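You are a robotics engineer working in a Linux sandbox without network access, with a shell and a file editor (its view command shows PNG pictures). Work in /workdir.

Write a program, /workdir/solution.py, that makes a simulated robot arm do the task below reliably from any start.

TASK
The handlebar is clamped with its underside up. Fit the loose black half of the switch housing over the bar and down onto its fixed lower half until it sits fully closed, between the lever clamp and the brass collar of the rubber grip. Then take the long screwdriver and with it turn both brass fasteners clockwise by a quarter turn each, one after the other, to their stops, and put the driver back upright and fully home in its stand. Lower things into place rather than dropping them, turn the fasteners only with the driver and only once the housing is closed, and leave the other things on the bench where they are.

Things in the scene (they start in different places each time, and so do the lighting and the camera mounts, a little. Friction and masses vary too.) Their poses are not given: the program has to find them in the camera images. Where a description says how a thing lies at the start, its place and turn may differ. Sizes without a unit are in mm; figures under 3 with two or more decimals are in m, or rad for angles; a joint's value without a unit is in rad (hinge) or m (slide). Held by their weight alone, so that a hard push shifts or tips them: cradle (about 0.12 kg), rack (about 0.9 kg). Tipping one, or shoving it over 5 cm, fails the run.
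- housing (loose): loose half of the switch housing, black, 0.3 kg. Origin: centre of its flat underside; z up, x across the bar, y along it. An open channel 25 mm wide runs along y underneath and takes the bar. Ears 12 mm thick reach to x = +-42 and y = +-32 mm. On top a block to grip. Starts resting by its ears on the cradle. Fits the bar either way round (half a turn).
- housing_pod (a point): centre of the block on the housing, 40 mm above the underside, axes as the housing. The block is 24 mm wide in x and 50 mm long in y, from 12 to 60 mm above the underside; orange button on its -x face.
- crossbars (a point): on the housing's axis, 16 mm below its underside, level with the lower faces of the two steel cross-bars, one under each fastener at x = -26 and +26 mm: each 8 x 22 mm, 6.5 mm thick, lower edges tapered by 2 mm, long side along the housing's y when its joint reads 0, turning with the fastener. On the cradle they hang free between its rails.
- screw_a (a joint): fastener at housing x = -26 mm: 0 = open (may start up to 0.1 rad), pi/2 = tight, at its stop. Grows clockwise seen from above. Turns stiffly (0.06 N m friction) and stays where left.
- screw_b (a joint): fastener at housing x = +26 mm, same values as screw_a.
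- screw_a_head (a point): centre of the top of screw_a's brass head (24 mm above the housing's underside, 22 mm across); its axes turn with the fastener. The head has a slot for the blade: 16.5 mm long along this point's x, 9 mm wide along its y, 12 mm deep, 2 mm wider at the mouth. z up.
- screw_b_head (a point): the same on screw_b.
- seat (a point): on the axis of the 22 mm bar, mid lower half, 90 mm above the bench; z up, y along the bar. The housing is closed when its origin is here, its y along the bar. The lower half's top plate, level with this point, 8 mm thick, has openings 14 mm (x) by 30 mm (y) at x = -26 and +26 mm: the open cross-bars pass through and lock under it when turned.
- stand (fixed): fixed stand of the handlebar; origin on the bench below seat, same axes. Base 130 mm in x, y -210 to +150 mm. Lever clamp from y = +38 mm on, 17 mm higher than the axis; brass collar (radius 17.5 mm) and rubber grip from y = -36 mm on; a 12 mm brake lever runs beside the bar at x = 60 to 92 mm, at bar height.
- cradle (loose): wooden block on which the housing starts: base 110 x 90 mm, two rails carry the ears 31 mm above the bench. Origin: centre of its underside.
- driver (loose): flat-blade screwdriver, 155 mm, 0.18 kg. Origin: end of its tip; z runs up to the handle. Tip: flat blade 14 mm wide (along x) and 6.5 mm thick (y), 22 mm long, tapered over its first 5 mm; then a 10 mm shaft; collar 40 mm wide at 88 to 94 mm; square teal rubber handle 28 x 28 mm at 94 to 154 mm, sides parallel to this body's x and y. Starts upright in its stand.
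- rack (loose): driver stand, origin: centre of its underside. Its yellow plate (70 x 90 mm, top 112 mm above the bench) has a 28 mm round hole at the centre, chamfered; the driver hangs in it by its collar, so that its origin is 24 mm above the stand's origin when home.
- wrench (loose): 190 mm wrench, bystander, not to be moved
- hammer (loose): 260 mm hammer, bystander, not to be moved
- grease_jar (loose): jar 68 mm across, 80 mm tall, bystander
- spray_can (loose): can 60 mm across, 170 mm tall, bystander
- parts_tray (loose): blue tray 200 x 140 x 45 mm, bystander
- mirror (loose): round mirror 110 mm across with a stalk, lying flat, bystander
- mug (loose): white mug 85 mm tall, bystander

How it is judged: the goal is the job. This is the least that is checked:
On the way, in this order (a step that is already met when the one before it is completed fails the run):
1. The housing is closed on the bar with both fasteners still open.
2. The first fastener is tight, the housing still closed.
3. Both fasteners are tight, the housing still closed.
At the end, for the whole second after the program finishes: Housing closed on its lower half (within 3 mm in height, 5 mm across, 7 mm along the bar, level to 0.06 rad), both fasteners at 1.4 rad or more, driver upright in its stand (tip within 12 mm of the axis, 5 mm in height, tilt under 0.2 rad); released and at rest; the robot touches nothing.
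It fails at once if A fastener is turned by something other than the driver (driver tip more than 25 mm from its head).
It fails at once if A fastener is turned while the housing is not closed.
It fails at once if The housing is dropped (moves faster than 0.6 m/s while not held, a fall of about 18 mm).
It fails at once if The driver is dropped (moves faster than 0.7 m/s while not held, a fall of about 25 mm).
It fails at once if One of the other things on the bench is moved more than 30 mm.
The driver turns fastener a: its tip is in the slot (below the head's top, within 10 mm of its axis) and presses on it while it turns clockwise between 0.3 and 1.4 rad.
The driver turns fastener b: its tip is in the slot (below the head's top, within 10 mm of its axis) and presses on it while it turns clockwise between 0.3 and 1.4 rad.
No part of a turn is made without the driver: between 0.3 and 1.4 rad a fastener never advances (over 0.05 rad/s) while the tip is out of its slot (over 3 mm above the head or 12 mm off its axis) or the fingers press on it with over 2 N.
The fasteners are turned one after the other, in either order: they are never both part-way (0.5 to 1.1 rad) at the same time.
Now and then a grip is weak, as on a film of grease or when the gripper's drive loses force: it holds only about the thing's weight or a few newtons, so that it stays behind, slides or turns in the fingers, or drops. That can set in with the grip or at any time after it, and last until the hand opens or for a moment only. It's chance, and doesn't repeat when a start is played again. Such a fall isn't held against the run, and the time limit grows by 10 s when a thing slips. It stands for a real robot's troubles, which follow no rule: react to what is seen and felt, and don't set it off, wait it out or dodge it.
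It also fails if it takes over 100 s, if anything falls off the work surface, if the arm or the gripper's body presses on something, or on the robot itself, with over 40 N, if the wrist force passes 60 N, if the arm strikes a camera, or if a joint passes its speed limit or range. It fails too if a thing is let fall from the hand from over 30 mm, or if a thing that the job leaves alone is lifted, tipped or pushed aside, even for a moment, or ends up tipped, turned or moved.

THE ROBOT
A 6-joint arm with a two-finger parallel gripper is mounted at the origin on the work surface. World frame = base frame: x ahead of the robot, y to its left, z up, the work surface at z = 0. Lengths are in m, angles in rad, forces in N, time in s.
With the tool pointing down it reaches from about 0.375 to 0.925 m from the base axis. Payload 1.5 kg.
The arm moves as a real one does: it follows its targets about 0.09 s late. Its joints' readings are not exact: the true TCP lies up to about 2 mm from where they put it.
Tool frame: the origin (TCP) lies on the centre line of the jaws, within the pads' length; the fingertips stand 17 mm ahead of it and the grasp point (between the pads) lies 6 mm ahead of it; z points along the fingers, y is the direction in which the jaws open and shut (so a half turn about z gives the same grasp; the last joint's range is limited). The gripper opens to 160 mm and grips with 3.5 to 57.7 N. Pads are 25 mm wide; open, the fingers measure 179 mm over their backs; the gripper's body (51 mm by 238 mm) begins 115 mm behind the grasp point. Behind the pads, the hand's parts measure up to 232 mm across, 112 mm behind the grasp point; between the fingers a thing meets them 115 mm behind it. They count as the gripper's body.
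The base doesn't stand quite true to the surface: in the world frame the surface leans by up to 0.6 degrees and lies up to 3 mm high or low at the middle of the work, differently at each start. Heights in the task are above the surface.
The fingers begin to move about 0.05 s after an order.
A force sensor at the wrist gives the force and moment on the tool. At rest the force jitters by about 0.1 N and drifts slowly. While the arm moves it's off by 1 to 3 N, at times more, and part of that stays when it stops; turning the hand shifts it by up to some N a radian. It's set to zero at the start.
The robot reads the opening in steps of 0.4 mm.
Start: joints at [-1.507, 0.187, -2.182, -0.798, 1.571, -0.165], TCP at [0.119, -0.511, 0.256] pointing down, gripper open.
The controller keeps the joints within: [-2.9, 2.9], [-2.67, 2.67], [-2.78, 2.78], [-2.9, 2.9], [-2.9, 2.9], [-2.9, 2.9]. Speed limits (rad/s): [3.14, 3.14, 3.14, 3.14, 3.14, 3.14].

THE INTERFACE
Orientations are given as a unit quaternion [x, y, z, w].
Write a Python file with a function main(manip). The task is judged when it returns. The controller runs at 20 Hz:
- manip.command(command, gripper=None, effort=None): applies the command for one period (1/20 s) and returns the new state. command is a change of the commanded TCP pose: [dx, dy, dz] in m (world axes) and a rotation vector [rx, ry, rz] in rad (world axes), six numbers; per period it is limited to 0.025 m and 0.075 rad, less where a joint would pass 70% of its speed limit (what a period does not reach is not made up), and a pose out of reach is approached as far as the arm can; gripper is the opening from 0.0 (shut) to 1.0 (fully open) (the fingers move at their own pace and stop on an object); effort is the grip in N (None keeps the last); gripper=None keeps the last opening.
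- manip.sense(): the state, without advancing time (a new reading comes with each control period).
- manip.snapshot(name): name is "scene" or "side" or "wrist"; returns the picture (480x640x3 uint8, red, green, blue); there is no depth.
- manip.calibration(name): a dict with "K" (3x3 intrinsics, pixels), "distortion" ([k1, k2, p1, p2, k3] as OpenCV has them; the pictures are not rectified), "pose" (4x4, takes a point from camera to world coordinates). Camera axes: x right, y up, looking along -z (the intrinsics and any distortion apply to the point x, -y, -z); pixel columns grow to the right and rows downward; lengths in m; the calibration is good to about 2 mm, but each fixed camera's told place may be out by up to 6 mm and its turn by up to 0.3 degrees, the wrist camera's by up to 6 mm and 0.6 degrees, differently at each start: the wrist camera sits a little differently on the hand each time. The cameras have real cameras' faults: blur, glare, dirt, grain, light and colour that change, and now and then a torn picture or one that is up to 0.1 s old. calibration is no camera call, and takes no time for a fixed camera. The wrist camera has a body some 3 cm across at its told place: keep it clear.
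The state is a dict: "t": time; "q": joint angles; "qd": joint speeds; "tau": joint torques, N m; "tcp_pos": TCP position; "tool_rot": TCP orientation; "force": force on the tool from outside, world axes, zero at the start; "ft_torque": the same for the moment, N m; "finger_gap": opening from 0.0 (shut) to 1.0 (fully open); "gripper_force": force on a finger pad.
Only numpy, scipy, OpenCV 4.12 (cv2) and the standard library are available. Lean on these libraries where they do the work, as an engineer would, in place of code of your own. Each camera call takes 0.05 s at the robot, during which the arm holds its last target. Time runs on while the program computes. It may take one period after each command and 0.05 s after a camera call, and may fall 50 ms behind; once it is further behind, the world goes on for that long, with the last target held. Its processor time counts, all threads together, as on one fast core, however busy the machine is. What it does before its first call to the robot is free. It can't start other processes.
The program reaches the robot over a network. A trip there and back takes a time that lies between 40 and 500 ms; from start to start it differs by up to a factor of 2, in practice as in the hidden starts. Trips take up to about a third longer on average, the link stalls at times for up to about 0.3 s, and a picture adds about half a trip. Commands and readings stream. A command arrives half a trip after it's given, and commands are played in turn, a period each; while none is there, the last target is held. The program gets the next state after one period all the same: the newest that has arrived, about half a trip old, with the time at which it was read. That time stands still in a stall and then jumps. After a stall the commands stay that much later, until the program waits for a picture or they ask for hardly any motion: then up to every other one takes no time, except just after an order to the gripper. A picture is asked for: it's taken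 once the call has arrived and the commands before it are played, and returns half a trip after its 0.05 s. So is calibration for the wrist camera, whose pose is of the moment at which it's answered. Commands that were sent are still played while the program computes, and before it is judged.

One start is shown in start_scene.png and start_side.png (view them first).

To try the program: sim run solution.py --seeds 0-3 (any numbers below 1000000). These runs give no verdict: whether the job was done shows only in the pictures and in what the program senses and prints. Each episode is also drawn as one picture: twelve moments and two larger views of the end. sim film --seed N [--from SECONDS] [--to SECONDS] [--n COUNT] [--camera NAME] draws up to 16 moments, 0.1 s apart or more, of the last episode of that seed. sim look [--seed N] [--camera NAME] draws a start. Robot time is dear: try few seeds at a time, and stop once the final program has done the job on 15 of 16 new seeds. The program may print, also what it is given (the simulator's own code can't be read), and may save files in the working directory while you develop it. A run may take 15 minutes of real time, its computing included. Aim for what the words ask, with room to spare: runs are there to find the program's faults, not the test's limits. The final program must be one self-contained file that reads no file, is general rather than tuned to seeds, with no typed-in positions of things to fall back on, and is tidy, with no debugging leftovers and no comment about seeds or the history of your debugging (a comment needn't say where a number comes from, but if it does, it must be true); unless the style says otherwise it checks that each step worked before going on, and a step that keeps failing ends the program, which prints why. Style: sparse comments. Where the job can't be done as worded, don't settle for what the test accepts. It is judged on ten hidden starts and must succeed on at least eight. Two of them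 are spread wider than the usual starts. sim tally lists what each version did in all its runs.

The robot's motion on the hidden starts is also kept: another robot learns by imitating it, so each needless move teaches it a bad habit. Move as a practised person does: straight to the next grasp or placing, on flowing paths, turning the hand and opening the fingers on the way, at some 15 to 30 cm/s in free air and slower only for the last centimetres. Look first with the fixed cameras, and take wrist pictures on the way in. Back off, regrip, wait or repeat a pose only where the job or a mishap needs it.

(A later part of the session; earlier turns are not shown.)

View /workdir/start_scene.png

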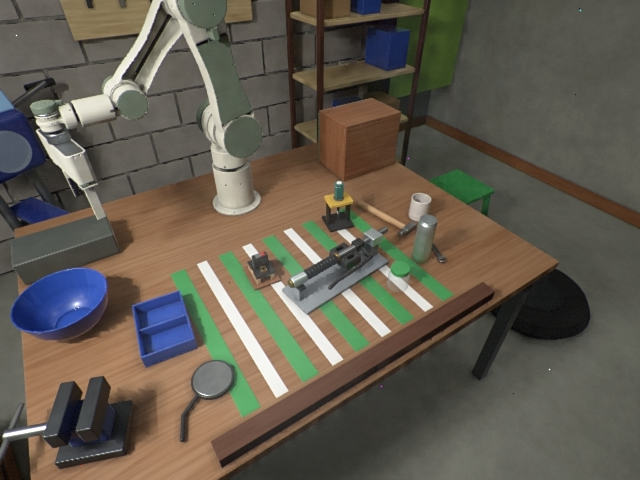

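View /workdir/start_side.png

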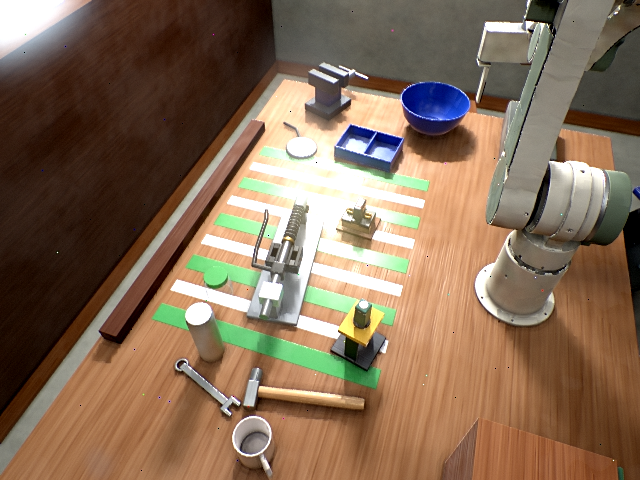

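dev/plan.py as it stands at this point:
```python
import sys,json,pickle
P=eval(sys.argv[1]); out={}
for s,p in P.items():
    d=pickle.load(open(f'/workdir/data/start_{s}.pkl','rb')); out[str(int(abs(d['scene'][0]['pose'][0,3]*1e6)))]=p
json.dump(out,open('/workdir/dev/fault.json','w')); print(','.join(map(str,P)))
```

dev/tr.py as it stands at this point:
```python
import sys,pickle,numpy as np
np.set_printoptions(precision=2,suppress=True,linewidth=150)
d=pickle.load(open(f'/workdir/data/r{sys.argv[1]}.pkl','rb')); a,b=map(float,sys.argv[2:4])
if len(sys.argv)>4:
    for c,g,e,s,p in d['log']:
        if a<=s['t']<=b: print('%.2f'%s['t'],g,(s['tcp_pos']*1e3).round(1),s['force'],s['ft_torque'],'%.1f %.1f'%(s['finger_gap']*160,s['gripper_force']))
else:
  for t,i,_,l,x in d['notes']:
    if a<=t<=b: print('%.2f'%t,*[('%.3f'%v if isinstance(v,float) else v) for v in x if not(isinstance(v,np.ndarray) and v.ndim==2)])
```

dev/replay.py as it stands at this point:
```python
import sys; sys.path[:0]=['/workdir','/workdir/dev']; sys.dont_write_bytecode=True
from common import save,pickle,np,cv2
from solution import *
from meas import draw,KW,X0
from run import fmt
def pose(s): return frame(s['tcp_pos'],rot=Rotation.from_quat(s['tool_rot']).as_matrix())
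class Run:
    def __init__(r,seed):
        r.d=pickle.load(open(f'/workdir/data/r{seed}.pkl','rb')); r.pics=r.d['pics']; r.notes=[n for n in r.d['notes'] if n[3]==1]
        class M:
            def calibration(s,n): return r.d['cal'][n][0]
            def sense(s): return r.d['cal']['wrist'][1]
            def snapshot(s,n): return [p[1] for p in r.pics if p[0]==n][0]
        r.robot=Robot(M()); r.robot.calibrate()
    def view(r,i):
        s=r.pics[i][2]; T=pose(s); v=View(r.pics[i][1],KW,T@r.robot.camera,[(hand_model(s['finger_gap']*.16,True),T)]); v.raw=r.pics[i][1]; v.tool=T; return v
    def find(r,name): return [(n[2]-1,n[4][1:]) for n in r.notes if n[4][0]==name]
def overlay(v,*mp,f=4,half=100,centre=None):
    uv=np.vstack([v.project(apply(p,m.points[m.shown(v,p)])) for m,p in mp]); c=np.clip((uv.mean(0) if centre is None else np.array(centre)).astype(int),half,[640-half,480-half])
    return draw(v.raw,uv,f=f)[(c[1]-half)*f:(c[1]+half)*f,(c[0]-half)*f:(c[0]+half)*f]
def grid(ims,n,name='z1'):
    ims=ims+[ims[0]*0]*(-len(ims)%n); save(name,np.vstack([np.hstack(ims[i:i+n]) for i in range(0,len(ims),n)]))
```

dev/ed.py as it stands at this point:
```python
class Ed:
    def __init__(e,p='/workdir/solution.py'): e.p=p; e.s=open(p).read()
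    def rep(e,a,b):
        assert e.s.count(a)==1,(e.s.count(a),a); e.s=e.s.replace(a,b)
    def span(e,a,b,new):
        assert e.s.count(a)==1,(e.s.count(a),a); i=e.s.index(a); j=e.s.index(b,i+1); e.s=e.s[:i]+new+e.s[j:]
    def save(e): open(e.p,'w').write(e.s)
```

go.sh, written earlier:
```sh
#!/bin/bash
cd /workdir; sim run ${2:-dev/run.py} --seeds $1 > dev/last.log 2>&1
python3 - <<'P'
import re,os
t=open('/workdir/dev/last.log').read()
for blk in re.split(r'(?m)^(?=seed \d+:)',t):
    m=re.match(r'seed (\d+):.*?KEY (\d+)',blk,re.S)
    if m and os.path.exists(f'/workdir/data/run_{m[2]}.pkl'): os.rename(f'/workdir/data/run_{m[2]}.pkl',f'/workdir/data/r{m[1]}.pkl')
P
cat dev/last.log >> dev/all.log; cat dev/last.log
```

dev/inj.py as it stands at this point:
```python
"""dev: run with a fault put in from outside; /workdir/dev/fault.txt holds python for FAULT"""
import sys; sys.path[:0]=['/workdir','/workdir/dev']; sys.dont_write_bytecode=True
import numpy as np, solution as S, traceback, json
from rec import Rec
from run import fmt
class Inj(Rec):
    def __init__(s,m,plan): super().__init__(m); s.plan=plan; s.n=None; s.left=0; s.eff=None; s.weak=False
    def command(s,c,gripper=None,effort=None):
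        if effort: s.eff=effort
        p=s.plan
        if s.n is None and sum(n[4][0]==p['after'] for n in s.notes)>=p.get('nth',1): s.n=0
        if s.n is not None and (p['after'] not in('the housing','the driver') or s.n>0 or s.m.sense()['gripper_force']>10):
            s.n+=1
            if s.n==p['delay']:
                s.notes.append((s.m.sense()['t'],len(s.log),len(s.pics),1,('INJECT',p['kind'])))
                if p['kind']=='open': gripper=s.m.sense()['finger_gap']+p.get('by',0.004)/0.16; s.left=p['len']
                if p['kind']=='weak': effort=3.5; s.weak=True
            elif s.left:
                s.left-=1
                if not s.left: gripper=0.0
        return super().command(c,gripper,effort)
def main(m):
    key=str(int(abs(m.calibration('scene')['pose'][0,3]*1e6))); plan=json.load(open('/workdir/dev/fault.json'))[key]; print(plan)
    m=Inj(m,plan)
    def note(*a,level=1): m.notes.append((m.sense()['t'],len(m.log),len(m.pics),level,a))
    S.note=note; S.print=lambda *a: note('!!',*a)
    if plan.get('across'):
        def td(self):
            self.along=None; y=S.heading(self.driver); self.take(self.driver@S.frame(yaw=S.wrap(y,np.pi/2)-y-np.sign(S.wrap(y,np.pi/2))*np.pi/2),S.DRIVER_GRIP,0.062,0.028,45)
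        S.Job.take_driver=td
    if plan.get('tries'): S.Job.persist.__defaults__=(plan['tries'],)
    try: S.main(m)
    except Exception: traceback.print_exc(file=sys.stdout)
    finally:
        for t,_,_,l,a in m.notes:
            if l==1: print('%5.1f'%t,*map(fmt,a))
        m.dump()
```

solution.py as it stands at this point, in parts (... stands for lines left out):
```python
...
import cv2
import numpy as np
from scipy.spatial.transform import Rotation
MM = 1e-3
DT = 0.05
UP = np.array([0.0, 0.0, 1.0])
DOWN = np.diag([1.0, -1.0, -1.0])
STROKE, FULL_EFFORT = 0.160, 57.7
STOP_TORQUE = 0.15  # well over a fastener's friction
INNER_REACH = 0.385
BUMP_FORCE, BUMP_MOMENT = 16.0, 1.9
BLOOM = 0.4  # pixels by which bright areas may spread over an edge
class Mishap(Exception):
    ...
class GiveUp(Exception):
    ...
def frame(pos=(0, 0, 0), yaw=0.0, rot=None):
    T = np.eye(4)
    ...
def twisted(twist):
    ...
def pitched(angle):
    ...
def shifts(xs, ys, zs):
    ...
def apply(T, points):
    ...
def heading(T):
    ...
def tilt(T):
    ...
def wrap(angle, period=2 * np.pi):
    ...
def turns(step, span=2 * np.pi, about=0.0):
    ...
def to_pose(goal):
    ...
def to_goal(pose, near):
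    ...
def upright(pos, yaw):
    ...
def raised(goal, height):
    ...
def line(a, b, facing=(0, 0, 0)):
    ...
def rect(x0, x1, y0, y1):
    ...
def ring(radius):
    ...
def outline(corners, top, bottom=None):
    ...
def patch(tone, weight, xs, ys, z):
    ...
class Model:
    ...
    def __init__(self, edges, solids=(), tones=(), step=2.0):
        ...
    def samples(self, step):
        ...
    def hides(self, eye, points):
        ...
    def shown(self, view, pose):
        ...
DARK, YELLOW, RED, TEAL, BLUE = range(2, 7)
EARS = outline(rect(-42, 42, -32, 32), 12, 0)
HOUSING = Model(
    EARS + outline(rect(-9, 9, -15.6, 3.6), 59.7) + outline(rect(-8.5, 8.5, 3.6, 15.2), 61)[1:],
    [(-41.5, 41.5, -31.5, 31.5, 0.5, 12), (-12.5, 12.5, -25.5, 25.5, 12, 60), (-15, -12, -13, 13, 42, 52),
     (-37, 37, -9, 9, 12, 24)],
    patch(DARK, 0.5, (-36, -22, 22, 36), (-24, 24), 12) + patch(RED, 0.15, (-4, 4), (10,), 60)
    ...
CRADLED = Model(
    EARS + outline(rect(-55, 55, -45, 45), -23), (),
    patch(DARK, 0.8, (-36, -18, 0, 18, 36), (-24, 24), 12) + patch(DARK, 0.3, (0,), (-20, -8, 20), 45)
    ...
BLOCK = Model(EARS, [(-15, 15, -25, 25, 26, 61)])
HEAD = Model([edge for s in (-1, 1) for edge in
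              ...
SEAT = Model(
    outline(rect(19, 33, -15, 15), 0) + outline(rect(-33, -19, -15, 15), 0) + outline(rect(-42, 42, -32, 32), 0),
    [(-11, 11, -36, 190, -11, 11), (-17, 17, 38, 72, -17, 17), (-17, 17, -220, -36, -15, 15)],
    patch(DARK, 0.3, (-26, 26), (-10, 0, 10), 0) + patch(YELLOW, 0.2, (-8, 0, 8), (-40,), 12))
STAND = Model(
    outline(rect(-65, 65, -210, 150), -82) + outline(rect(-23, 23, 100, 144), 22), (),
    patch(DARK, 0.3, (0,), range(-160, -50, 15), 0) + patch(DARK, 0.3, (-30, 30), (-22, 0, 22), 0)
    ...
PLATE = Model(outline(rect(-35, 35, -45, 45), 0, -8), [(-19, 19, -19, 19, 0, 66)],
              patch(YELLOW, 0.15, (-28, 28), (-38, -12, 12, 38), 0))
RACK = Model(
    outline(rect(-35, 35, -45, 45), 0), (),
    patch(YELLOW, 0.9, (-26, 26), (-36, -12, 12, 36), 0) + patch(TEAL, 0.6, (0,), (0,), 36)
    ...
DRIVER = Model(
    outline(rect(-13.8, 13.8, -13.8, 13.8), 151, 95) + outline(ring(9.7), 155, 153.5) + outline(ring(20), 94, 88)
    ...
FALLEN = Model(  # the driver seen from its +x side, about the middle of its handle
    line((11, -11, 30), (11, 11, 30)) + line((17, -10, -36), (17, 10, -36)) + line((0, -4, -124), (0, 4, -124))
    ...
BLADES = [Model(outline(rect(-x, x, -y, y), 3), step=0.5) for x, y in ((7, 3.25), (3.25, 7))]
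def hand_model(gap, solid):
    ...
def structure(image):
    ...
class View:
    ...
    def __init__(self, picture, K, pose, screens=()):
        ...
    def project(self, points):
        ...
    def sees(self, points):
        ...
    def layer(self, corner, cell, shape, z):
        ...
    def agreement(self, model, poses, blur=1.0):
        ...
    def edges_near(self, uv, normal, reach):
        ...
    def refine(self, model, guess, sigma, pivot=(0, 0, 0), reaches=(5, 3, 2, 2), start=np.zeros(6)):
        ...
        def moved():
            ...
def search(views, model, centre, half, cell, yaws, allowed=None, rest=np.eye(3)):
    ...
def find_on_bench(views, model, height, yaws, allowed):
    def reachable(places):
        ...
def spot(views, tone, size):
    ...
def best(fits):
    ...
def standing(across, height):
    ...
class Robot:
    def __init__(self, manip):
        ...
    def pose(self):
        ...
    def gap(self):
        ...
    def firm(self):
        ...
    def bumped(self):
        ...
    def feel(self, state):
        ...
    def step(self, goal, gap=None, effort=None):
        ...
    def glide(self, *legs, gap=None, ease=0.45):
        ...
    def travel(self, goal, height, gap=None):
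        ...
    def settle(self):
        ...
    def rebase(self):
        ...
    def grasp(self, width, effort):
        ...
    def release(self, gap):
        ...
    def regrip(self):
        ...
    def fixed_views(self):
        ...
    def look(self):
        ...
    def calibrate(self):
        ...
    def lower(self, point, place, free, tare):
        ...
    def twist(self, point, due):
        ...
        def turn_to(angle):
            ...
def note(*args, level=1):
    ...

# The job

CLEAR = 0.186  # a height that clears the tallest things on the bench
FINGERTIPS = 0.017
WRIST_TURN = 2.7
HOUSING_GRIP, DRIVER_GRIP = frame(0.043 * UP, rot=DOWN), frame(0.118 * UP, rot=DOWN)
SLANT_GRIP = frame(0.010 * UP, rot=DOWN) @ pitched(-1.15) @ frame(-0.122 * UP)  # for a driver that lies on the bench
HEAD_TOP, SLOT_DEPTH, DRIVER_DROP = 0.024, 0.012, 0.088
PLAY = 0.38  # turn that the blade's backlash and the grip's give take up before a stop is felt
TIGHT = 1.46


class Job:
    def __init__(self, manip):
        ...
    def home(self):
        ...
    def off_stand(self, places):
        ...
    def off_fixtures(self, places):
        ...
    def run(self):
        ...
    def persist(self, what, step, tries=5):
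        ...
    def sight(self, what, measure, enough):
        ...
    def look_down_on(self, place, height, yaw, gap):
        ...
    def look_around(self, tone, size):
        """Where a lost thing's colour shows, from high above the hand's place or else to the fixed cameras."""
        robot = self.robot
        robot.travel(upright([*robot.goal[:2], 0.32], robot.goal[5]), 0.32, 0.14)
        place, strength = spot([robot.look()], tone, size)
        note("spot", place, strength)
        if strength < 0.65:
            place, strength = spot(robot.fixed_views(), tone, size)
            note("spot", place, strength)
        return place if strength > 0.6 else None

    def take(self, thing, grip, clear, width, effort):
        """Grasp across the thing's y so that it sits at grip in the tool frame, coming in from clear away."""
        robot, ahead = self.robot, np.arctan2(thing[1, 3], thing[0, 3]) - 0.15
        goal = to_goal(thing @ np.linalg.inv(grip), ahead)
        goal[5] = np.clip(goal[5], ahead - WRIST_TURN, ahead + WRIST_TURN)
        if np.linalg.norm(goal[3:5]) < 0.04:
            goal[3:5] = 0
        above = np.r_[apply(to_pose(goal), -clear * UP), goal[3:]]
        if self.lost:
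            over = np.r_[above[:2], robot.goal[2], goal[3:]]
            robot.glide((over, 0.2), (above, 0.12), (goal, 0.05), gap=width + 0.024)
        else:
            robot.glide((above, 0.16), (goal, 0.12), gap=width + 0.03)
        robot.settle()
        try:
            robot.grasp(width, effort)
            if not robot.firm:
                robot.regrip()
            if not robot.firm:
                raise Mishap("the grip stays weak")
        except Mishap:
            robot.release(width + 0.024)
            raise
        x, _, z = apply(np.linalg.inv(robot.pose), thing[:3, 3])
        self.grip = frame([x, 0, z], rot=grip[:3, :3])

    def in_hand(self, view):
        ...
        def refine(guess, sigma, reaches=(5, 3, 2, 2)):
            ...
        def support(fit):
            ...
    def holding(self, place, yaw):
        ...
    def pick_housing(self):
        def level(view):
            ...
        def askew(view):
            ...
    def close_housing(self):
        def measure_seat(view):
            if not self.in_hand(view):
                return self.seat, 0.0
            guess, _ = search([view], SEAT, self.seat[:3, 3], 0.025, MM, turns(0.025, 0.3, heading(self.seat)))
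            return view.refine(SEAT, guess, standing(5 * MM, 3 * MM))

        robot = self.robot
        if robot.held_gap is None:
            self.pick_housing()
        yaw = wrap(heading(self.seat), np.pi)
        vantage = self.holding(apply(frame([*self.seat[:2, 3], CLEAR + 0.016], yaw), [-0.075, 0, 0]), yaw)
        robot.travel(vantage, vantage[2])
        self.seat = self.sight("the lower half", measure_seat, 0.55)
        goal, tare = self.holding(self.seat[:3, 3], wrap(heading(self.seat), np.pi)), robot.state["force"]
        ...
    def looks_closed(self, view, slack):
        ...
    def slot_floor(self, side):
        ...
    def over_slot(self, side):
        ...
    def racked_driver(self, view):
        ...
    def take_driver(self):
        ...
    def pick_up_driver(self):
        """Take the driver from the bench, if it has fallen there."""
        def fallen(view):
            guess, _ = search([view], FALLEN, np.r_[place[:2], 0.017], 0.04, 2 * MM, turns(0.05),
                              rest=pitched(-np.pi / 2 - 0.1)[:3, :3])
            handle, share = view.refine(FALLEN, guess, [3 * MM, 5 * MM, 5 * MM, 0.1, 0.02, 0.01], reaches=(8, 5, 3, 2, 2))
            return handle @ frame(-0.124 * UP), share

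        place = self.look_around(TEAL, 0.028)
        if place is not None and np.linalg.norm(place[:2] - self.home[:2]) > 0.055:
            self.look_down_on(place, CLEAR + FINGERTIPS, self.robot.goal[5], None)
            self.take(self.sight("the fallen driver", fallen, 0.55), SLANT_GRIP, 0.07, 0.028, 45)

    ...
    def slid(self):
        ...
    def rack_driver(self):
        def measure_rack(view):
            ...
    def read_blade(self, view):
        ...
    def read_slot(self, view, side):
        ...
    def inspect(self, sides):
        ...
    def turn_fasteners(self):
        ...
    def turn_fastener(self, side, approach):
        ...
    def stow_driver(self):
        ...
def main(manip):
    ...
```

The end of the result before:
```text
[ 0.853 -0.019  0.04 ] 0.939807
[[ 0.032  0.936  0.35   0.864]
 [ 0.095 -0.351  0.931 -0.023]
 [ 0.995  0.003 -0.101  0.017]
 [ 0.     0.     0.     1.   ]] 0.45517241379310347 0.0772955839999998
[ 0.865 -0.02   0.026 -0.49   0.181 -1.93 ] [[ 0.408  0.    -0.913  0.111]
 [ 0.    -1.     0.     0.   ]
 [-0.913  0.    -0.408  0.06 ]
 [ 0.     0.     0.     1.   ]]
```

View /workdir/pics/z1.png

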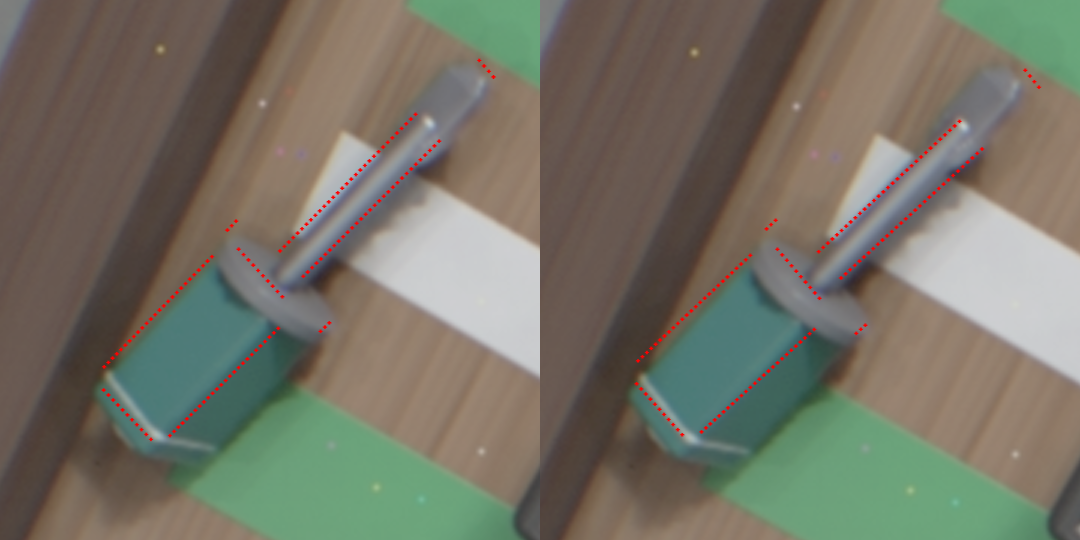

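```bash
cd /workdir/dev && ./go.sh $(python3 plan.py "{19:dict(after='the driver',kind='open',delay=27,len=8),21:dict(after='turned',kind='open',delay=6,len=20,by=0.004),23:dict(after='lowered',nth=2,kind='weak',delay=15)}") dev/inj.py
```

```text
seed 19: ran (51.13 s, 0.54 s of it while the program computed)
  peaks (forces smoothed over 0.04 s; joint_speed as a share of its limit): {'wrist_N': 38.52, 'joint_speed': 0.46}
  printed:
    {'after': 'the driver', 'kind': 'open', 'delay': 27, 'len': 8}
      0.5 cal 0.980 [0. 0. 0.]
      4.5 the housing [ 502.2 -107.8   29.3] [ 0.182 -0.004  0.003] 0.883
      9.0 in hand [-0.  -0.2 43.4] [-0.001 -0.003  3.141] 0.897
      9.0 the lower half [699.8 -32.5  89. ] [-0.174 -0.     0.   ] 0.873
     11.7 lowered 0.795
     12.4 closed [-0.5  0.5 -3.4] [ 0.002 -0.001  0.008] 0.804
     15.0 rack [495.  168.  111.1] [-0.037 -0.     0.   ] 1.000
     15.0 the driver [494.6 167.5  23.1] [-0.587 -0.001  0.002] 0.831
     18.4 INJECT open
     19.1 !! trouble while trying to turn the fasteners: it slipped out of the fingers
     20.1 spot [ 0.56 -0.    0.04] 0.871
     21.8 the fallen driver [520.4 109.9  29.4] [1.534 0.328 1.684] 0.745
     26.6 !! trouble while trying to turn the fasteners: the hand or its load bumped into something
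     29.2 spot [ 0.56 -0.    0.04] 0.846
     30.8 the fallen driver [520.7 108.7  29.2] [1.542 0.329 1.671] 0.892
     34.2 !! trouble while trying to turn the fasteners: the hand or its load bumped into something
     36.9 spot [ 0.56 -0.    0.04] 0.847
     38.4 the fallen driver [520.7 108.8  29.3] [1.542 0.328 1.673] 0.849
     41.9 !! trouble while trying to turn the fasteners: the hand or its load bumped into something
     44.6 spot [ 0.56 -0.    0.04] 0.846
     46.2 the fallen driver [520.7 108.7  29.3] [1.541 0.328 1.674] 0.901
     49.7 !! trouble while trying to turn the fasteners: the hand or its load bumped into something
     49.7 !! giving up: could not turn the fasteners in 5 tries
    KEY 1338436
seed 21: ran (64.95 s, 0.77 s of it while the program computed)
  peaks (forces smoothed over 0.04 s; joint_speed as a share of its limit): {'wrist_N': 18.16, 'joint_speed': 0.63}
  printed:
    {'after': 'turned', 'kind': 'open', 'delay': 6, 'len': 20, 'by': 0.004}
      0.3 cal 0.894 [ 0. -0.  0.]
      4.9 the housing [479.9 150.1  31.3] [-0.421  0.007 -0.002] 0.922
      9.6 in hand [-0.4  0.1 43.1] [-0.001 -0.003  3.141] 0.639
      9.6 the lower half [ 602. -112.   90.] [-0.031 -0.     0.   ] 0.911
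     12.5 lowered -0.214
     13.0 closed [ 1.2 -0.  -0.7] [ 0.004  0.01  -0.01 ] 0.834
     15.3 rack [ 452.8 -270.5  115.2] [-0.061  0.    -0.   ] 1.000
     15.3 the driver [ 452.8 -270.4   27.1] [-0.489  0.003 -0.001] 0.855
     19.6 in hand [ -0.1  -0.2 117.4] [ 0.    -0.001  3.141] 0.915
     19.6 closed [1.7 0.6 0. ] [-0.002  0.001 -0.001] 0.927
     19.6 blade 0.580 -0.225
     19.6 slot 1 0.080 0.853 0.853 0.164
     19.6 slot -1 0.020 0.744 0.744 0.184
     22.0 lowered 0.424
     24.3 turned 1.905 1.871
     24.5 INJECT open
     25.8 !! trouble while trying to turn the fasteners: it slipped out of the fingers
     27.0 spot [ 0.73 -0.03  0.04] 0.657
     28.7 the fallen driver [811.7  62.3  29.1] [ 1.602 -0.322  1.674] 0.297
     28.8 the fallen driver [812.  62.  29.] [ 1.602 -0.323  1.674] 0.310
     29.1 the fallen driver [811.9  61.8  28.8] [ 1.602 -0.324  1.673] 0.290
     29.1 !! trouble while trying to turn the fasteners: the fallen driver is not to be seen where it should be
     30.6 spot [0.81 0.01 0.04] 0.845
     32.1 the fallen driver [845.1 124.8  27.1] [ 1.597 -0.271  1.673] 0.779
     40.8 in hand [112.3   0.7  59. ] [-0.002 -1.156  3.138] 0.794
     40.8 the driver's stand [ 452.8 -270.5  115.2] [-0.061  0.    -0.   ] 1.000
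     43.8 lowered -0.777
     47.3 rack [ 453.  -270.7  115.9] [-0.062 -0.    -0.   ] 1.000
     47.3 the driver [ 454.  -270.9   27.7] [-0.54   0.002 -0.   ] 0.890
     52.6 in hand [ -0.3  -0.2 118.2] [-0.    -0.001  3.141] 0.746
     52.6 closed [-0.   1.3 -0. ] [-0.002  0.001  0.   ] 0.976
     52.6 blade 0.043 0.233
     52.7 slot 1 1.560 0.796 0.222 0.796
     52.7 slot -1 0.040 0.794 0.794 0.121
     55.0 lowered 1.471
     57.3 turned 1.961 1.911
     59.4 in hand [ -0.4  -0.2 118.9] [-0.    -0.001  3.141] 0.864
     59.4 the driver's stand [ 452.4 -270.6  115.9] [-0.063  0.    -0.   ] 1.000
     61.8 lowered -1.473
     63.5 rack [ 452.5 -270.7  115.8] [-0.066  0.    -0.   ] 0.896
     63.5 the stowed driver [ 454.1 -272.3   27.6] [-0.207  0.001 -0.001] 0.908
     63.5 !! done: housing closed, both fasteners tight, driver home
    KEY 1349390
seed 23: ran (39.98 s, 0.63 s of it while the program computed)
  peaks (forces smoothed over 0.04 s; joint_speed as a share of its limit): {'wrist_N': 11.57, 'joint_speed': 0.44}
  printed:
    {'after': 'lowered', 'nth': 2, 'kind': 'weak', 'delay': 15}
      0.3 cal 0.929 [ 0.   -0.    0.01]
      5.2 the housing [425.7 257.   32. ] [-0.4    0.001 -0.004] 0.951
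     10.0 in hand [-0.8 -0.2 44.2] [ 0.001  0.002 -3.141] 0.644
     10.0 the lower half [689.2  87.1  91.5] [-0.151 -0.     0.   ] 0.825
     12.6 lowered 2.769
     13.4 closed [ 0.6  0.8 -2.2] [ 0.003 -0.    -0.   ] 0.888
     16.0 rack [ 491.4 -113.8  115.7] [-0.086 -0.    -0.   ] 1.000
     16.0 the driver [ 491.1 -113.4   27.8] [-0.66  -0.001  0.001] 0.888
     20.7 in hand [  0.3  -0.2 118.5] [-0.    -0.001 -3.141] 0.879
     20.7 closed [1.7 1.7 0. ] [ 0.001 -0.    -0.001] 0.908
     20.7 blade 0.545 -0.094
     20.7 slot 1 0.060 0.879 0.879 0.189
     20.7 slot -1 0.040 0.801 0.801 0.233
     23.4 lowered 1.370
     24.1 INJECT weak
     25.8 turned 2.001 1.891
     28.1 in hand [  0.6  -0.2 118.7] [ 0.    -0.004 -3.142] 0.820
     28.1 closed [-1.7  1.7 -0.1] [ 0.01   0.    -0.001] 0.777
     28.1 slot 1 1.580 0.805 0.198 0.805
     29.9 lowered 0.886
     32.2 turned 1.991 1.911
     34.5 in hand [  0.7  -0.3 118.9] [ 0.    -0.007  3.141] 0.826
     34.5 the driver's stand [ 491.4 -114.   115.9] [-0.087 -0.    -0.   ] 1.000
     36.9 lowered -1.173
     38.6 rack [ 491.2 -114.   116.4] [-0.085  0.     0.   ] 0.916
     38.6 the stowed driver [ 492.1 -114.    28.4] [-0.326 -0.     0.001] 0.898
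     38.6 !! done: housing closed, both fasteners tight, driver home
    KEY 1333258
seed 19 drawn, picture: /workdir/pics/film_55_19.png
seed 21 drawn, picture: /workdir/pics/film_55_21.png
seed 23 drawn, picture: /workdir/pics/film_55_23.png
3 run
```

View /workdir/pics/film_55_19.png

```bash
cd /workdir/dev; python3 tr.py 19 24.6 26.7 raw; python3 - <<'E'
from replay import *
ims=[]
for seed in (19,21):
    r=Run(seed)
    for i,a in (r.find('the fallen driver')[0],r.find('the fallen driver')[3]):
        v=r.view(i); ims.append(overlay(v,(FALLEN,a[0]@frame(0.124*UP)),f=1,half=240))
grid(ims,2)
E
```

View /workdir/pics/z1.png

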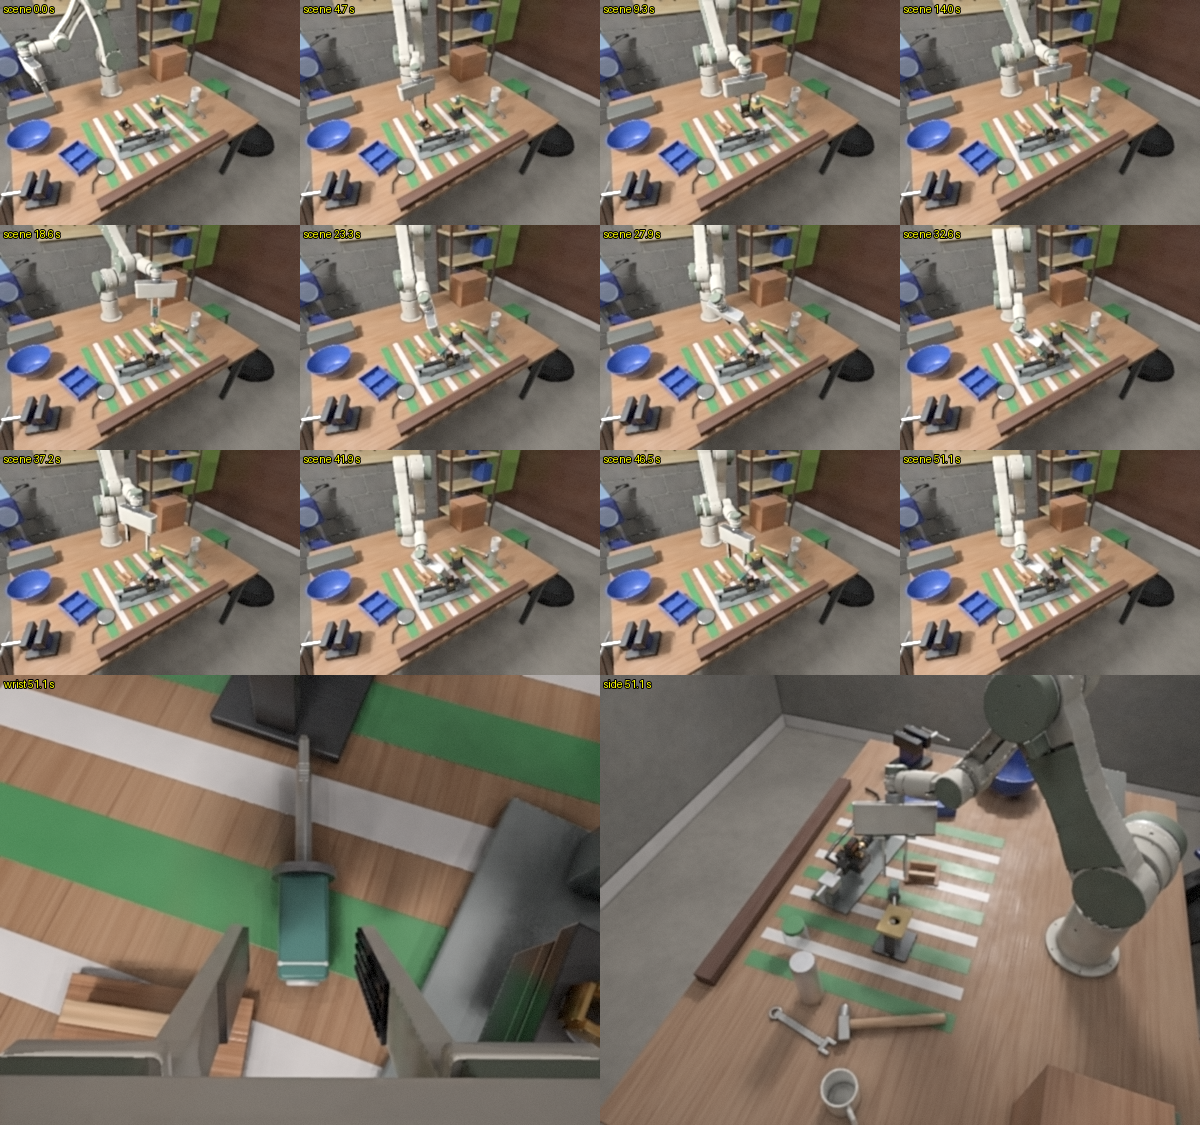

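```text
24.62 None [571.2 -42.1 108.9] [-0.07  0.29 -0.33] [-0.61 -0.22 -0.  ] 51.8 0.0
24.68 None [571.2 -42.  102. ] [ 0.74  0.35 -0.48] [-0.61 -0.22 -0.  ] 51.8 0.0
24.73 None [571.  -41.9  96.2] [ 0.29 -0.41 -0.33] [-0.63 -0.23 -0.01] 51.8 0.0
24.77 None [570.9 -41.8  91.8] [ 0.33 -0.39 -0.54] [-0.63 -0.23 -0.01] 51.8 0.0
24.82 None [570.7 -41.6  87.1] [ 0.14 -0.21 -0.57] [-0.63 -0.23 -0.01] 51.8 0.0
24.88 None [570.4 -41.4  83.3] [ 0.13 -0.32 -0.48] [-0.63 -0.22 -0.  ] 51.8 0.0
24.93 None [570.3 -40.9  79.9] [-0.06 -0.24 -0.07] [-0.65 -0.22  0.  ] 51.8 0.0
24.98 None [570.2 -39.8  77.7] [-0.22 -0.41  0.07] [-0.63 -0.22 -0.  ] 51.8 0.0
25.02 None [570.2 -38.8  76.1] [-0.35 -0.01  0.27] [-0.61 -0.21 -0.01] 51.8 0.0
25.03 None [570.1 -38.6  75.8] [-0.3  -0.13  0.31] [-0.61 -0.22 -0.01] 51.8 0.0
25.03 None [570.1 -38.6  75.8] [-0.3  -0.13  0.31] [-0.61 -0.22 -0.01] 51.8 0.0
25.18 None [569.3 -35.   70.3] [ 0.24 -0.21 -0.12] [-0.6  -0.21 -0.01] 51.8 0.0
25.23 None [568.3 -33.4  67.9] [ 0.61  0.16 -0.95] [-0.6  -0.23 -0.  ] 51.8 0.0
25.28 None [567.7 -32.9  66.7] [-0.95  0.37 -0.82] [-0.62 -0.14  0.03] 51.8 0.0
25.33 None [568.8 -32.6  66.1] [ 0.53 -0.35  0.53] [-0.61 -0.24 -0.02] 51.8 0.0
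25.38 None [569.1 -31.8  64.8] [ 0.49 -0.2   0.53] [-0.59 -0.25 -0.03] 51.8 0.0
25.43 None [568.3 -30.4  62.3] [-0.07  0.04 -0.16] [-0.6  -0.22 -0.01] 51.8 0.0
25.48 None [567.2 -29.   59.6] [-0.45  0.05 -0.54] [-0.61 -0.2   0.  ] 51.8 0.0
25.52 None [566.3 -27.6  57.1] [-0.52 -0.12 -0.39] [-0.61 -0.2  -0.  ] 51.8 0.0
25.58 None [567.6 -26.6  55.7] [-2.59 -3.12  6.71] [-0.35 -0.57  0.02] 51.8 0.0
25.62 None [568.7 -26.4  54.9] [-4.71 -4.5  10.78] [-0.2  -0.72 -0.02] 51.8 0.0
25.68 None [570.  -25.8  54. ] [-6.41 -5.64 15.1 ] [ 0.03 -0.96 -0.01] 51.8 0.0
25.72 None [571.1 -25.3  53.2] [-7.35 -6.51 18.  ] [ 0.18 -1.15 -0.01] 51.8 0.0
25.78 None [572.8 -24.3  52. ] [-8.87 -7.92 23.81] [ 0.47 -1.52 -0.02] 51.8 0.0
25.82 None [574.  -24.   51.3] [-11.43 -11.63  28.48] [ 0.48 -1.7  -0.24] 51.8 0.0
25.88 None [575.3 -24.3  50.4] [-14.34 -14.59  32.9 ] [ 0.52 -1.85 -0.27] 51.8 0.0
25.93 None [576.2 -24.2  50. ] [ -7.81 -14.33  31.56] [ 0.52 -2.57 -0.75] 51.8 0.0
25.98 None [574.7 -24.   51.3] [ 4.39 -7.04 15.02] [-0.2  -2.04 -1.05] 51.8 0.0
26.03 None [570.7 -24.7  52.8] [ 1.04 -1.93  6.63] [-0.3  -0.93 -0.3 ] 51.8 0.0
26.08 None [566.7 -25.6  54.2] [-0.55 -0.24 -0.8 ] [-0.66 -0.16  0.03] 51.8 0.0
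26.12 None [565.  -26.1  55.8] [-1.72  1.31 -1.61] [-0.58 -0.12  0.04] 51.8 0.0
26.18 None [565.5 -28.7  61.1] [-0.2   0.31 -1.02] [-0.6  -0.19  0.  ] 51.8 0.0
26.23 None [567.4 -31.   65. ] [-0.25 -0.73  0.62] [-0.61 -0.16  0.02] 51.8 0.0
26.28 None [570.3 -33.1  68.5] [ 1.35 -1.06  2.05] [-0.59 -0.29 -0.06] 51.8 0.0
26.31 None [570.5 -33.2  68.8] [ 1.19 -0.74  1.69] [-0.59 -0.29 -0.06] 51.8 0.0
26.38 None [568.1 -32.5  67.3] [-0.85  0.32 -1.24] [-0.63 -0.16  0.02] 51.8 0.0
26.43 None [567.8 -32.4  67. ] [-0.49  0.14 -0.79] [-0.61 -0.17  0.02] 51.8 0.0
26.48 None [568.3 -32.6  67.3] [ 0.47 -0.36 -0.04] [-0.6  -0.24 -0.02] 51.8 0.0
26.53 None [568.1 -32.7  67.3] [ 0.1  -0.26  0.12] [-0.6  -0.21 -0.  ] 51.8 0.0
26.58 None [567.9 -32.7  67.1] [-0.19 -0.03 -0.44] [-0.61 -0.2   0.01] 51.8 0.0
26.63 0.8750000000000001 [568.  -32.9  67.2] [-0.01 -0.2  -0.07] [-0.6  -0.21 -0.  ] 51.8 0.0
26.68 None [568.2 -33.   67.3] [ 0.32 -0.05  0.26] [-0.6  -0.23 -0.  ] 51.8 0.0
```

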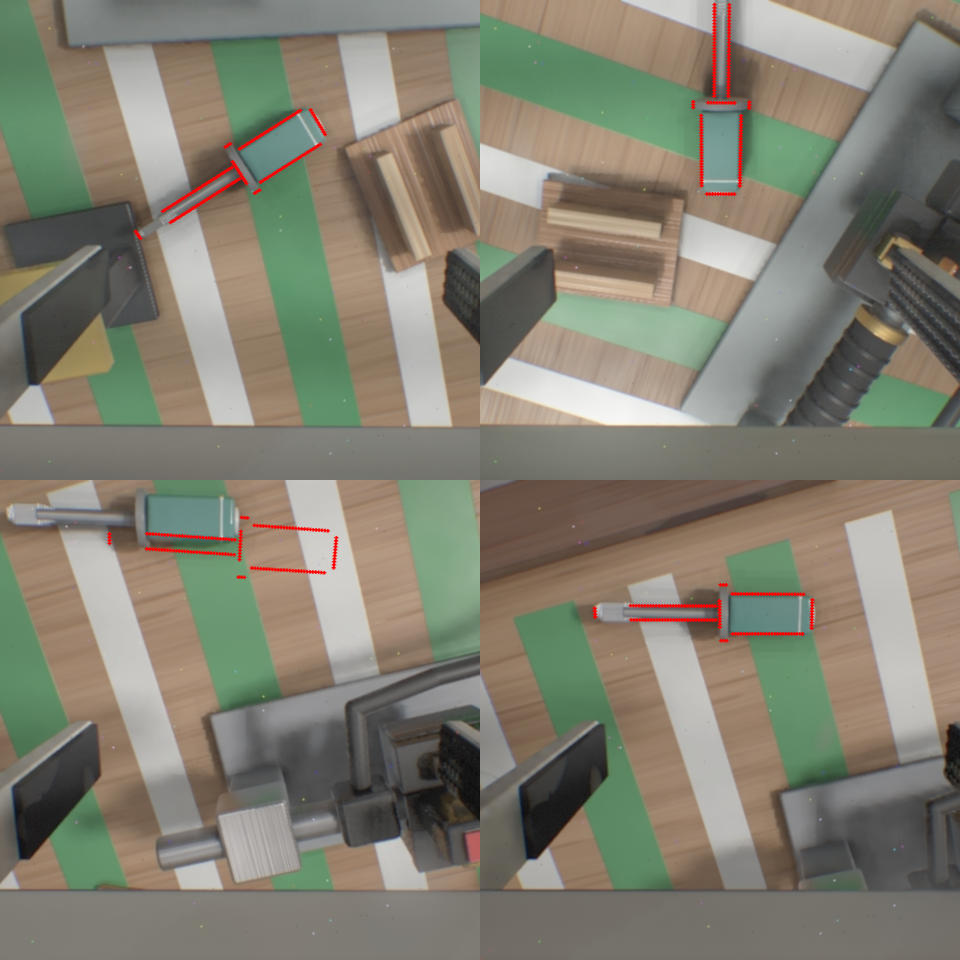

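```bash
cd /workdir/dev && cat > e6.py <<'E'
from ed import Ed
e=Ed()
e.rep("BLADES =",'''HANDLEBAR = Model(EARS + outline(rect(-12, 12, -25, 25), 60) + outline(rect(-20, 20, -210, 150), 20)
                  + line((77, -110, 6), (77, 55, 6)), step=5)
BLADES =''')
e.span("SLANT_GRIP =","HEAD_TOP, SLOT","")
e.rep("    def take(self, thing",'''    def room(self, tool):
        """How far the hand and its camera stay from the handlebar and the driver's stand."""
        points = np.vstack([apply(self.seat, HANDLEBAR.points), apply(self.rack, PLATE.points)])
        points = apply(np.linalg.inv(tool), points)[:, None]
        boxes = np.vstack([hand_model(0.052, True).solids, [self.robot.camera[:3, 3:] + [-0.02, 0.02]]])
        return np.maximum(boxes[..., 0] - points, points - boxes[..., 1]).max(2).min()

    def take(self, thing''')
e.rep('''        if place is not None and np.linalg.norm(place[:2] - self.home[:2]) > 0.055:
            self.look_down_on(place, CLEAR + FINGERTIPS, self.robot.goal[5], None)
            self.take(self.sight("the fallen driver", fallen, 0.55), SLANT_GRIP, 0.07, 0.028, 45)
''','''        if place is None or np.linalg.norm(place[:2] - self.home[:2]) < 0.055:
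            return
        self.look_down_on(place, CLEAR + FINGERTIPS, self.robot.goal[5], None)
        driver = self.sight("the fallen driver", fallen, 0.55)
        for slant in (1.15, 1.3, 1.45):  # the less the hand leans here, the more it must at the stand
            grip = frame(0.010 * UP, rot=DOWN) @ pitched(-slant) @ frame(-0.122 * UP)
            note("room", slant, self.room(driver @ np.linalg.inv(grip)))
            if self.room(driver @ np.linalg.inv(grip)) > 6 * MM:
                self.take(driver, grip, 0.07, 0.028, 45)
                return
        raise GiveUp("the driver has fallen where the hand has no room")
''')
e.rep('''        robot = self.robot
        yaw = np.arctan2(self.home[1], self.home[0]) if self.slid else robot.goal[5]
''','''        robot, yaw = self.robot, self.robot.goal[5]
        if self.slid:
            yaw = max(np.arctan2(self.home[1], self.home[0]) + np.array([0, -0.4, 0.4, -0.8, 0.8]),
                      key=lambda yaw: min(self.room(to_pose(self.holding(self.home, yaw))), 0.02))
''')
e.save()
e=Ed('/workdir/dev/inj.py')
e.rep("        return super().command","        if s.weak and gripper: s.weak=False\n        if s.weak: effort=3.5\n        return super().command")
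e.save()
E
python3 e6.py; ./go.sh $(python3 plan.py "{19:dict(after='the driver',kind='open',delay=27,len=8),22:dict(after='the lower half',kind='open',delay=12,len=8),23:dict(after='lowered',nth=2,kind='weak',delay=15)}") dev/inj.py
```

```text
seed 19: ran (61.49 s, 0.65 s of it while the program computed)
  peaks (forces smoothed over 0.04 s; joint_speed as a share of its limit): {'wrist_N': 12.09, 'joint_speed': 0.47}
  printed:
    {'after': 'the driver', 'kind': 'open', 'delay': 27, 'len': 8}
      0.5 cal 0.980 [0. 0. 0.]
      4.5 the housing [ 502.2 -107.8   29.1] [ 0.184 -0.005  0.002] 0.888
      8.9 in hand [-0.1 -0.2 43.2] [-0.001 -0.004  3.141] 0.897
      8.9 the lower half [699.7 -32.6  88.9] [-0.175 -0.     0.   ] 0.873
     11.6 lowered 0.684
     12.4 closed [ 1.4 -0.1 -0.7] [ 0.    -0.008  0.002] 0.719
     15.0 rack [495.1 168.  111.1] [-0.037 -0.     0.   ] 0.994
     15.0 the driver [494.7 167.5  23.1] [-0.588 -0.001  0.002] 0.823
     18.4 INJECT open
     19.1 !! trouble while trying to turn the fasteners: it slipped out of the fingers
     20.1 spot [ 0.53 -0.01  0.04] 0.876
     21.8 the fallen driver [498.  103.8  29.6] [1.546 0.235 1.674] 0.786
     21.8 room 1.150 0.010
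     30.6 in hand [111.5   0.5  58.9] [-0.002 -1.154  3.139] 0.762
     30.6 the driver's stand [495.1 168.  111.1] [-0.037 -0.     0.   ] 1.000
     33.5 lowered -0.386
     37.4 rack [495.  168.1 110.5] [-0.037 -0.     0.   ] 0.919
     37.4 the driver [495.9 169.5  22.5] [-0.428 -0.001  0.001] 0.817
     42.0 in hand [  1.1   0.2 117.1] [ 0.    -0.004 -3.141] 0.774
     42.0 closed [ 1.4  0.7 -0. ] [-0.003 -0.     0.001] 0.883
     42.0 blade 0.428 -0.083
     42.0 slot 1 0.060 0.843 0.843 0.182
     42.0 slot -1 0.000 0.833 0.833 0.182
     44.5 lowered 0.310
     46.7 turned 1.921 1.891
     49.1 in hand [  1.3   0.1 117.2] [ 0.001 -0.006 -3.14 ] 0.806
     49.1 closed [-0.2  0.6  0.1] [-0.005 -0.001  0.001] 0.710
     49.1 slot 1 1.580 0.778 0.227 0.778
     51.0 lowered -0.046
     53.5 turned 2.013 1.951
     56.1 in hand [  1.    0.1 117.3] [ 0.001 -0.005 -3.14 ] 0.731
     56.1 the driver's stand [494.6 167.7 110.4] [-0.039 -0.     0.   ] 1.000
     58.3 lowered 0.335
     60.0 rack [494.8 167.3 111.5] [-0.037  0.     0.   ] 1.000
     60.0 the stowed driver [496.6 168.1  23.5] [-0.403 -0.001  0.003] 0.826
     60.0 !! done: housing closed, both fasteners tight, driver home
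    KEY 1338436
seed 22: ran (45.87 s, 0.86 s of it while the program computed)
  peaks (forces smoothed over 0.04 s; joint_speed as a share of its limit): {'wrist_N': 42.26, 'joint_speed': 0.44}
  printed:
    {'after': 'the lower half', 'kind': 'open', 'delay': 12, 'len': 8}
      0.3 cal 0.887 [ 0. -0.  0.]
      5.3 the housing [568.  196.7  28.1] [-0.301  0.005 -0.003] 0.971
      9.8 in hand [-0.3 -0.3 43.4] [0.    0.002 3.141] 0.945
      9.8 the lower half [714.4  85.3  86.6] [-0.162  0.001  0.   ] 0.925
     10.3 INJECT open
     12.2 !! trouble while trying to close the housing: the hand or its load bumped into something
     12.4 in hand [ 0.3 -0.2 43.6] [-0.    -0.     3.141] 0.243
     12.8 slid? [-1.  -0.7 74. ] [ 0.001  0.02  -3.136] 0.719
     14.3 in hand [-1.1 -0.9 74.3] [ 0.002  0.021 -3.136] 0.701
     14.3 the lower half [714.5  85.5  87.1] [-0.164  0.001  0.   ] 0.962
     17.3 lowered 0.696
     17.8 closed [ 1.4 -0.7 -0.5] [ 0.036  0.003 -0.006] 0.740
     20.9 rack [ 483.1 -152.7  110.2] [0.297 0.    0.   ] 0.981
     20.9 the driver [ 482.6 -152.7   22.2] [0.289 0.002 0.001] 0.854
     25.6 in hand [  0.4  -0.1 118. ] [ 0.    -0.002 -3.141] 0.826
     25.6 closed [ 0.8  0.2 -0. ] [ 0.035  0.001 -0.001] 0.951
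     25.6 blade 0.548 -0.176
     25.6 slot 1 0.000 0.865 0.865 0.194
     25.6 slot -1 0.060 0.721 0.721 0.149
     28.4 lowered -0.752
     31.0 turned 2.046 1.951
     33.4 in hand [  0.6  -0.  118.2] [ 0.    -0.004 -3.141] 0.813
     33.4 closed [-0.1  1.   0.1] [ 0.003 -0.002 -0.001] 0.839
     33.4 slot 1 1.560 0.849 0.234 0.849
     35.4 lowered -0.677
     37.8 turned 1.971 1.891
     40.5 in hand [  0.6  -0.3 118.3] [ 0.001 -0.005 -3.141] 0.782
     40.5 the driver's stand [ 483.  -152.9  110.3] [0.296 0.    0.   ] 1.000
     42.7 lowered -0.493
     44.5 rack [ 483.1 -152.9  111. ] [ 0.297 -0.     0.001] 0.992
     44.5 the stowed driver [ 484.3 -153.1   23. ] [-0.351  0.002  0.001] 0.736
     44.5 !! done: housing closed, both fasteners tight, driver home
    KEY 1346968
seed 23: ran (42.18 s, 0.83 s of it while the program computed)
  peaks (forces smoothed over 0.04 s; joint_speed as a share of its limit): {'wrist_N': 9.29, 'joint_speed': 0.45}
  printed:
    {'after': 'lowered', 'nth': 2, 'kind': 'weak', 'delay': 15}
      0.3 cal 0.929 [ 0.   -0.    0.01]
      5.2 the housing [425.8 257.   32. ] [-0.4    0.001 -0.004] 0.951
     10.0 in hand [-0.7 -0.2 43.7] [ 0.    -0.001  3.141] 0.862
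     10.0 the lower half [689.2  87.   91.5] [-0.149 -0.     0.   ] 0.825
     13.0 lowered 0.163
     13.7 closed [ 1.4  0.3 -0.4] [ 0.004 -0.008 -0.007] 0.825
     16.4 rack [ 491.4 -113.9  115.8] [-0.086 -0.    -0.   ] 1.000
     16.4 the driver [ 491.1 -113.5   27.8] [-0.662 -0.001  0.001] 0.872
     21.1 in hand [  0.2  -0.1 118.6] [-0.    -0.001 -3.142] 0.864
     21.1 closed [1.5 1.6 0. ] [ 0.004 -0.    -0.001] 0.893
     21.1 blade 0.584 -0.129
     21.1 slot 1 0.060 0.891 0.891 0.215
     21.1 slot -1 0.060 0.828 0.828 0.214
     23.7 lowered 1.428
     24.4 INJECT weak
     26.2 turned 2.027 1.891
     26.2 !! renewing a weak grip
     29.4 in hand [ -0.6  -0.1 118.3] [-0.    -0.001 -3.141] 0.369
     29.6 slid? [  4.2  -0.5 120.6] [ 0.    -0.069 -3.137] 0.807
     29.6 closed [-0.   1.7  0. ] [-0.05  -0.001 -0.001] 0.794
     29.6 slot 1 1.560 0.835 0.220 0.835
     31.8 lowered -1.953
     34.0 turned 1.885 1.891
     36.3 in hand [  4.1  -0.5 120.6] [ 0.    -0.069 -3.137] 0.773
     36.3 the driver's stand [ 491.4 -114.   115.8] [-0.087 -0.    -0.001] 1.000
     38.9 lowered -3.251
     40.8 rack [ 491.3 -114.3  115.6] [-0.087  0.    -0.   ] 0.978
     40.8 the stowed driver [ 492.4 -115.2   27.8] [-0.302  0.    -0.   ] 0.926
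     40.8 !! done: housing closed, both fasteners tight, driver home
    KEY 1333258
seed 19 drawn, picture: /workdir/pics/film_58_19.png
seed 22 drawn, picture: /workdir/pics/film_58_22.png
seed 23 drawn, picture: /workdir/pics/film_58_23.png
3 run
```

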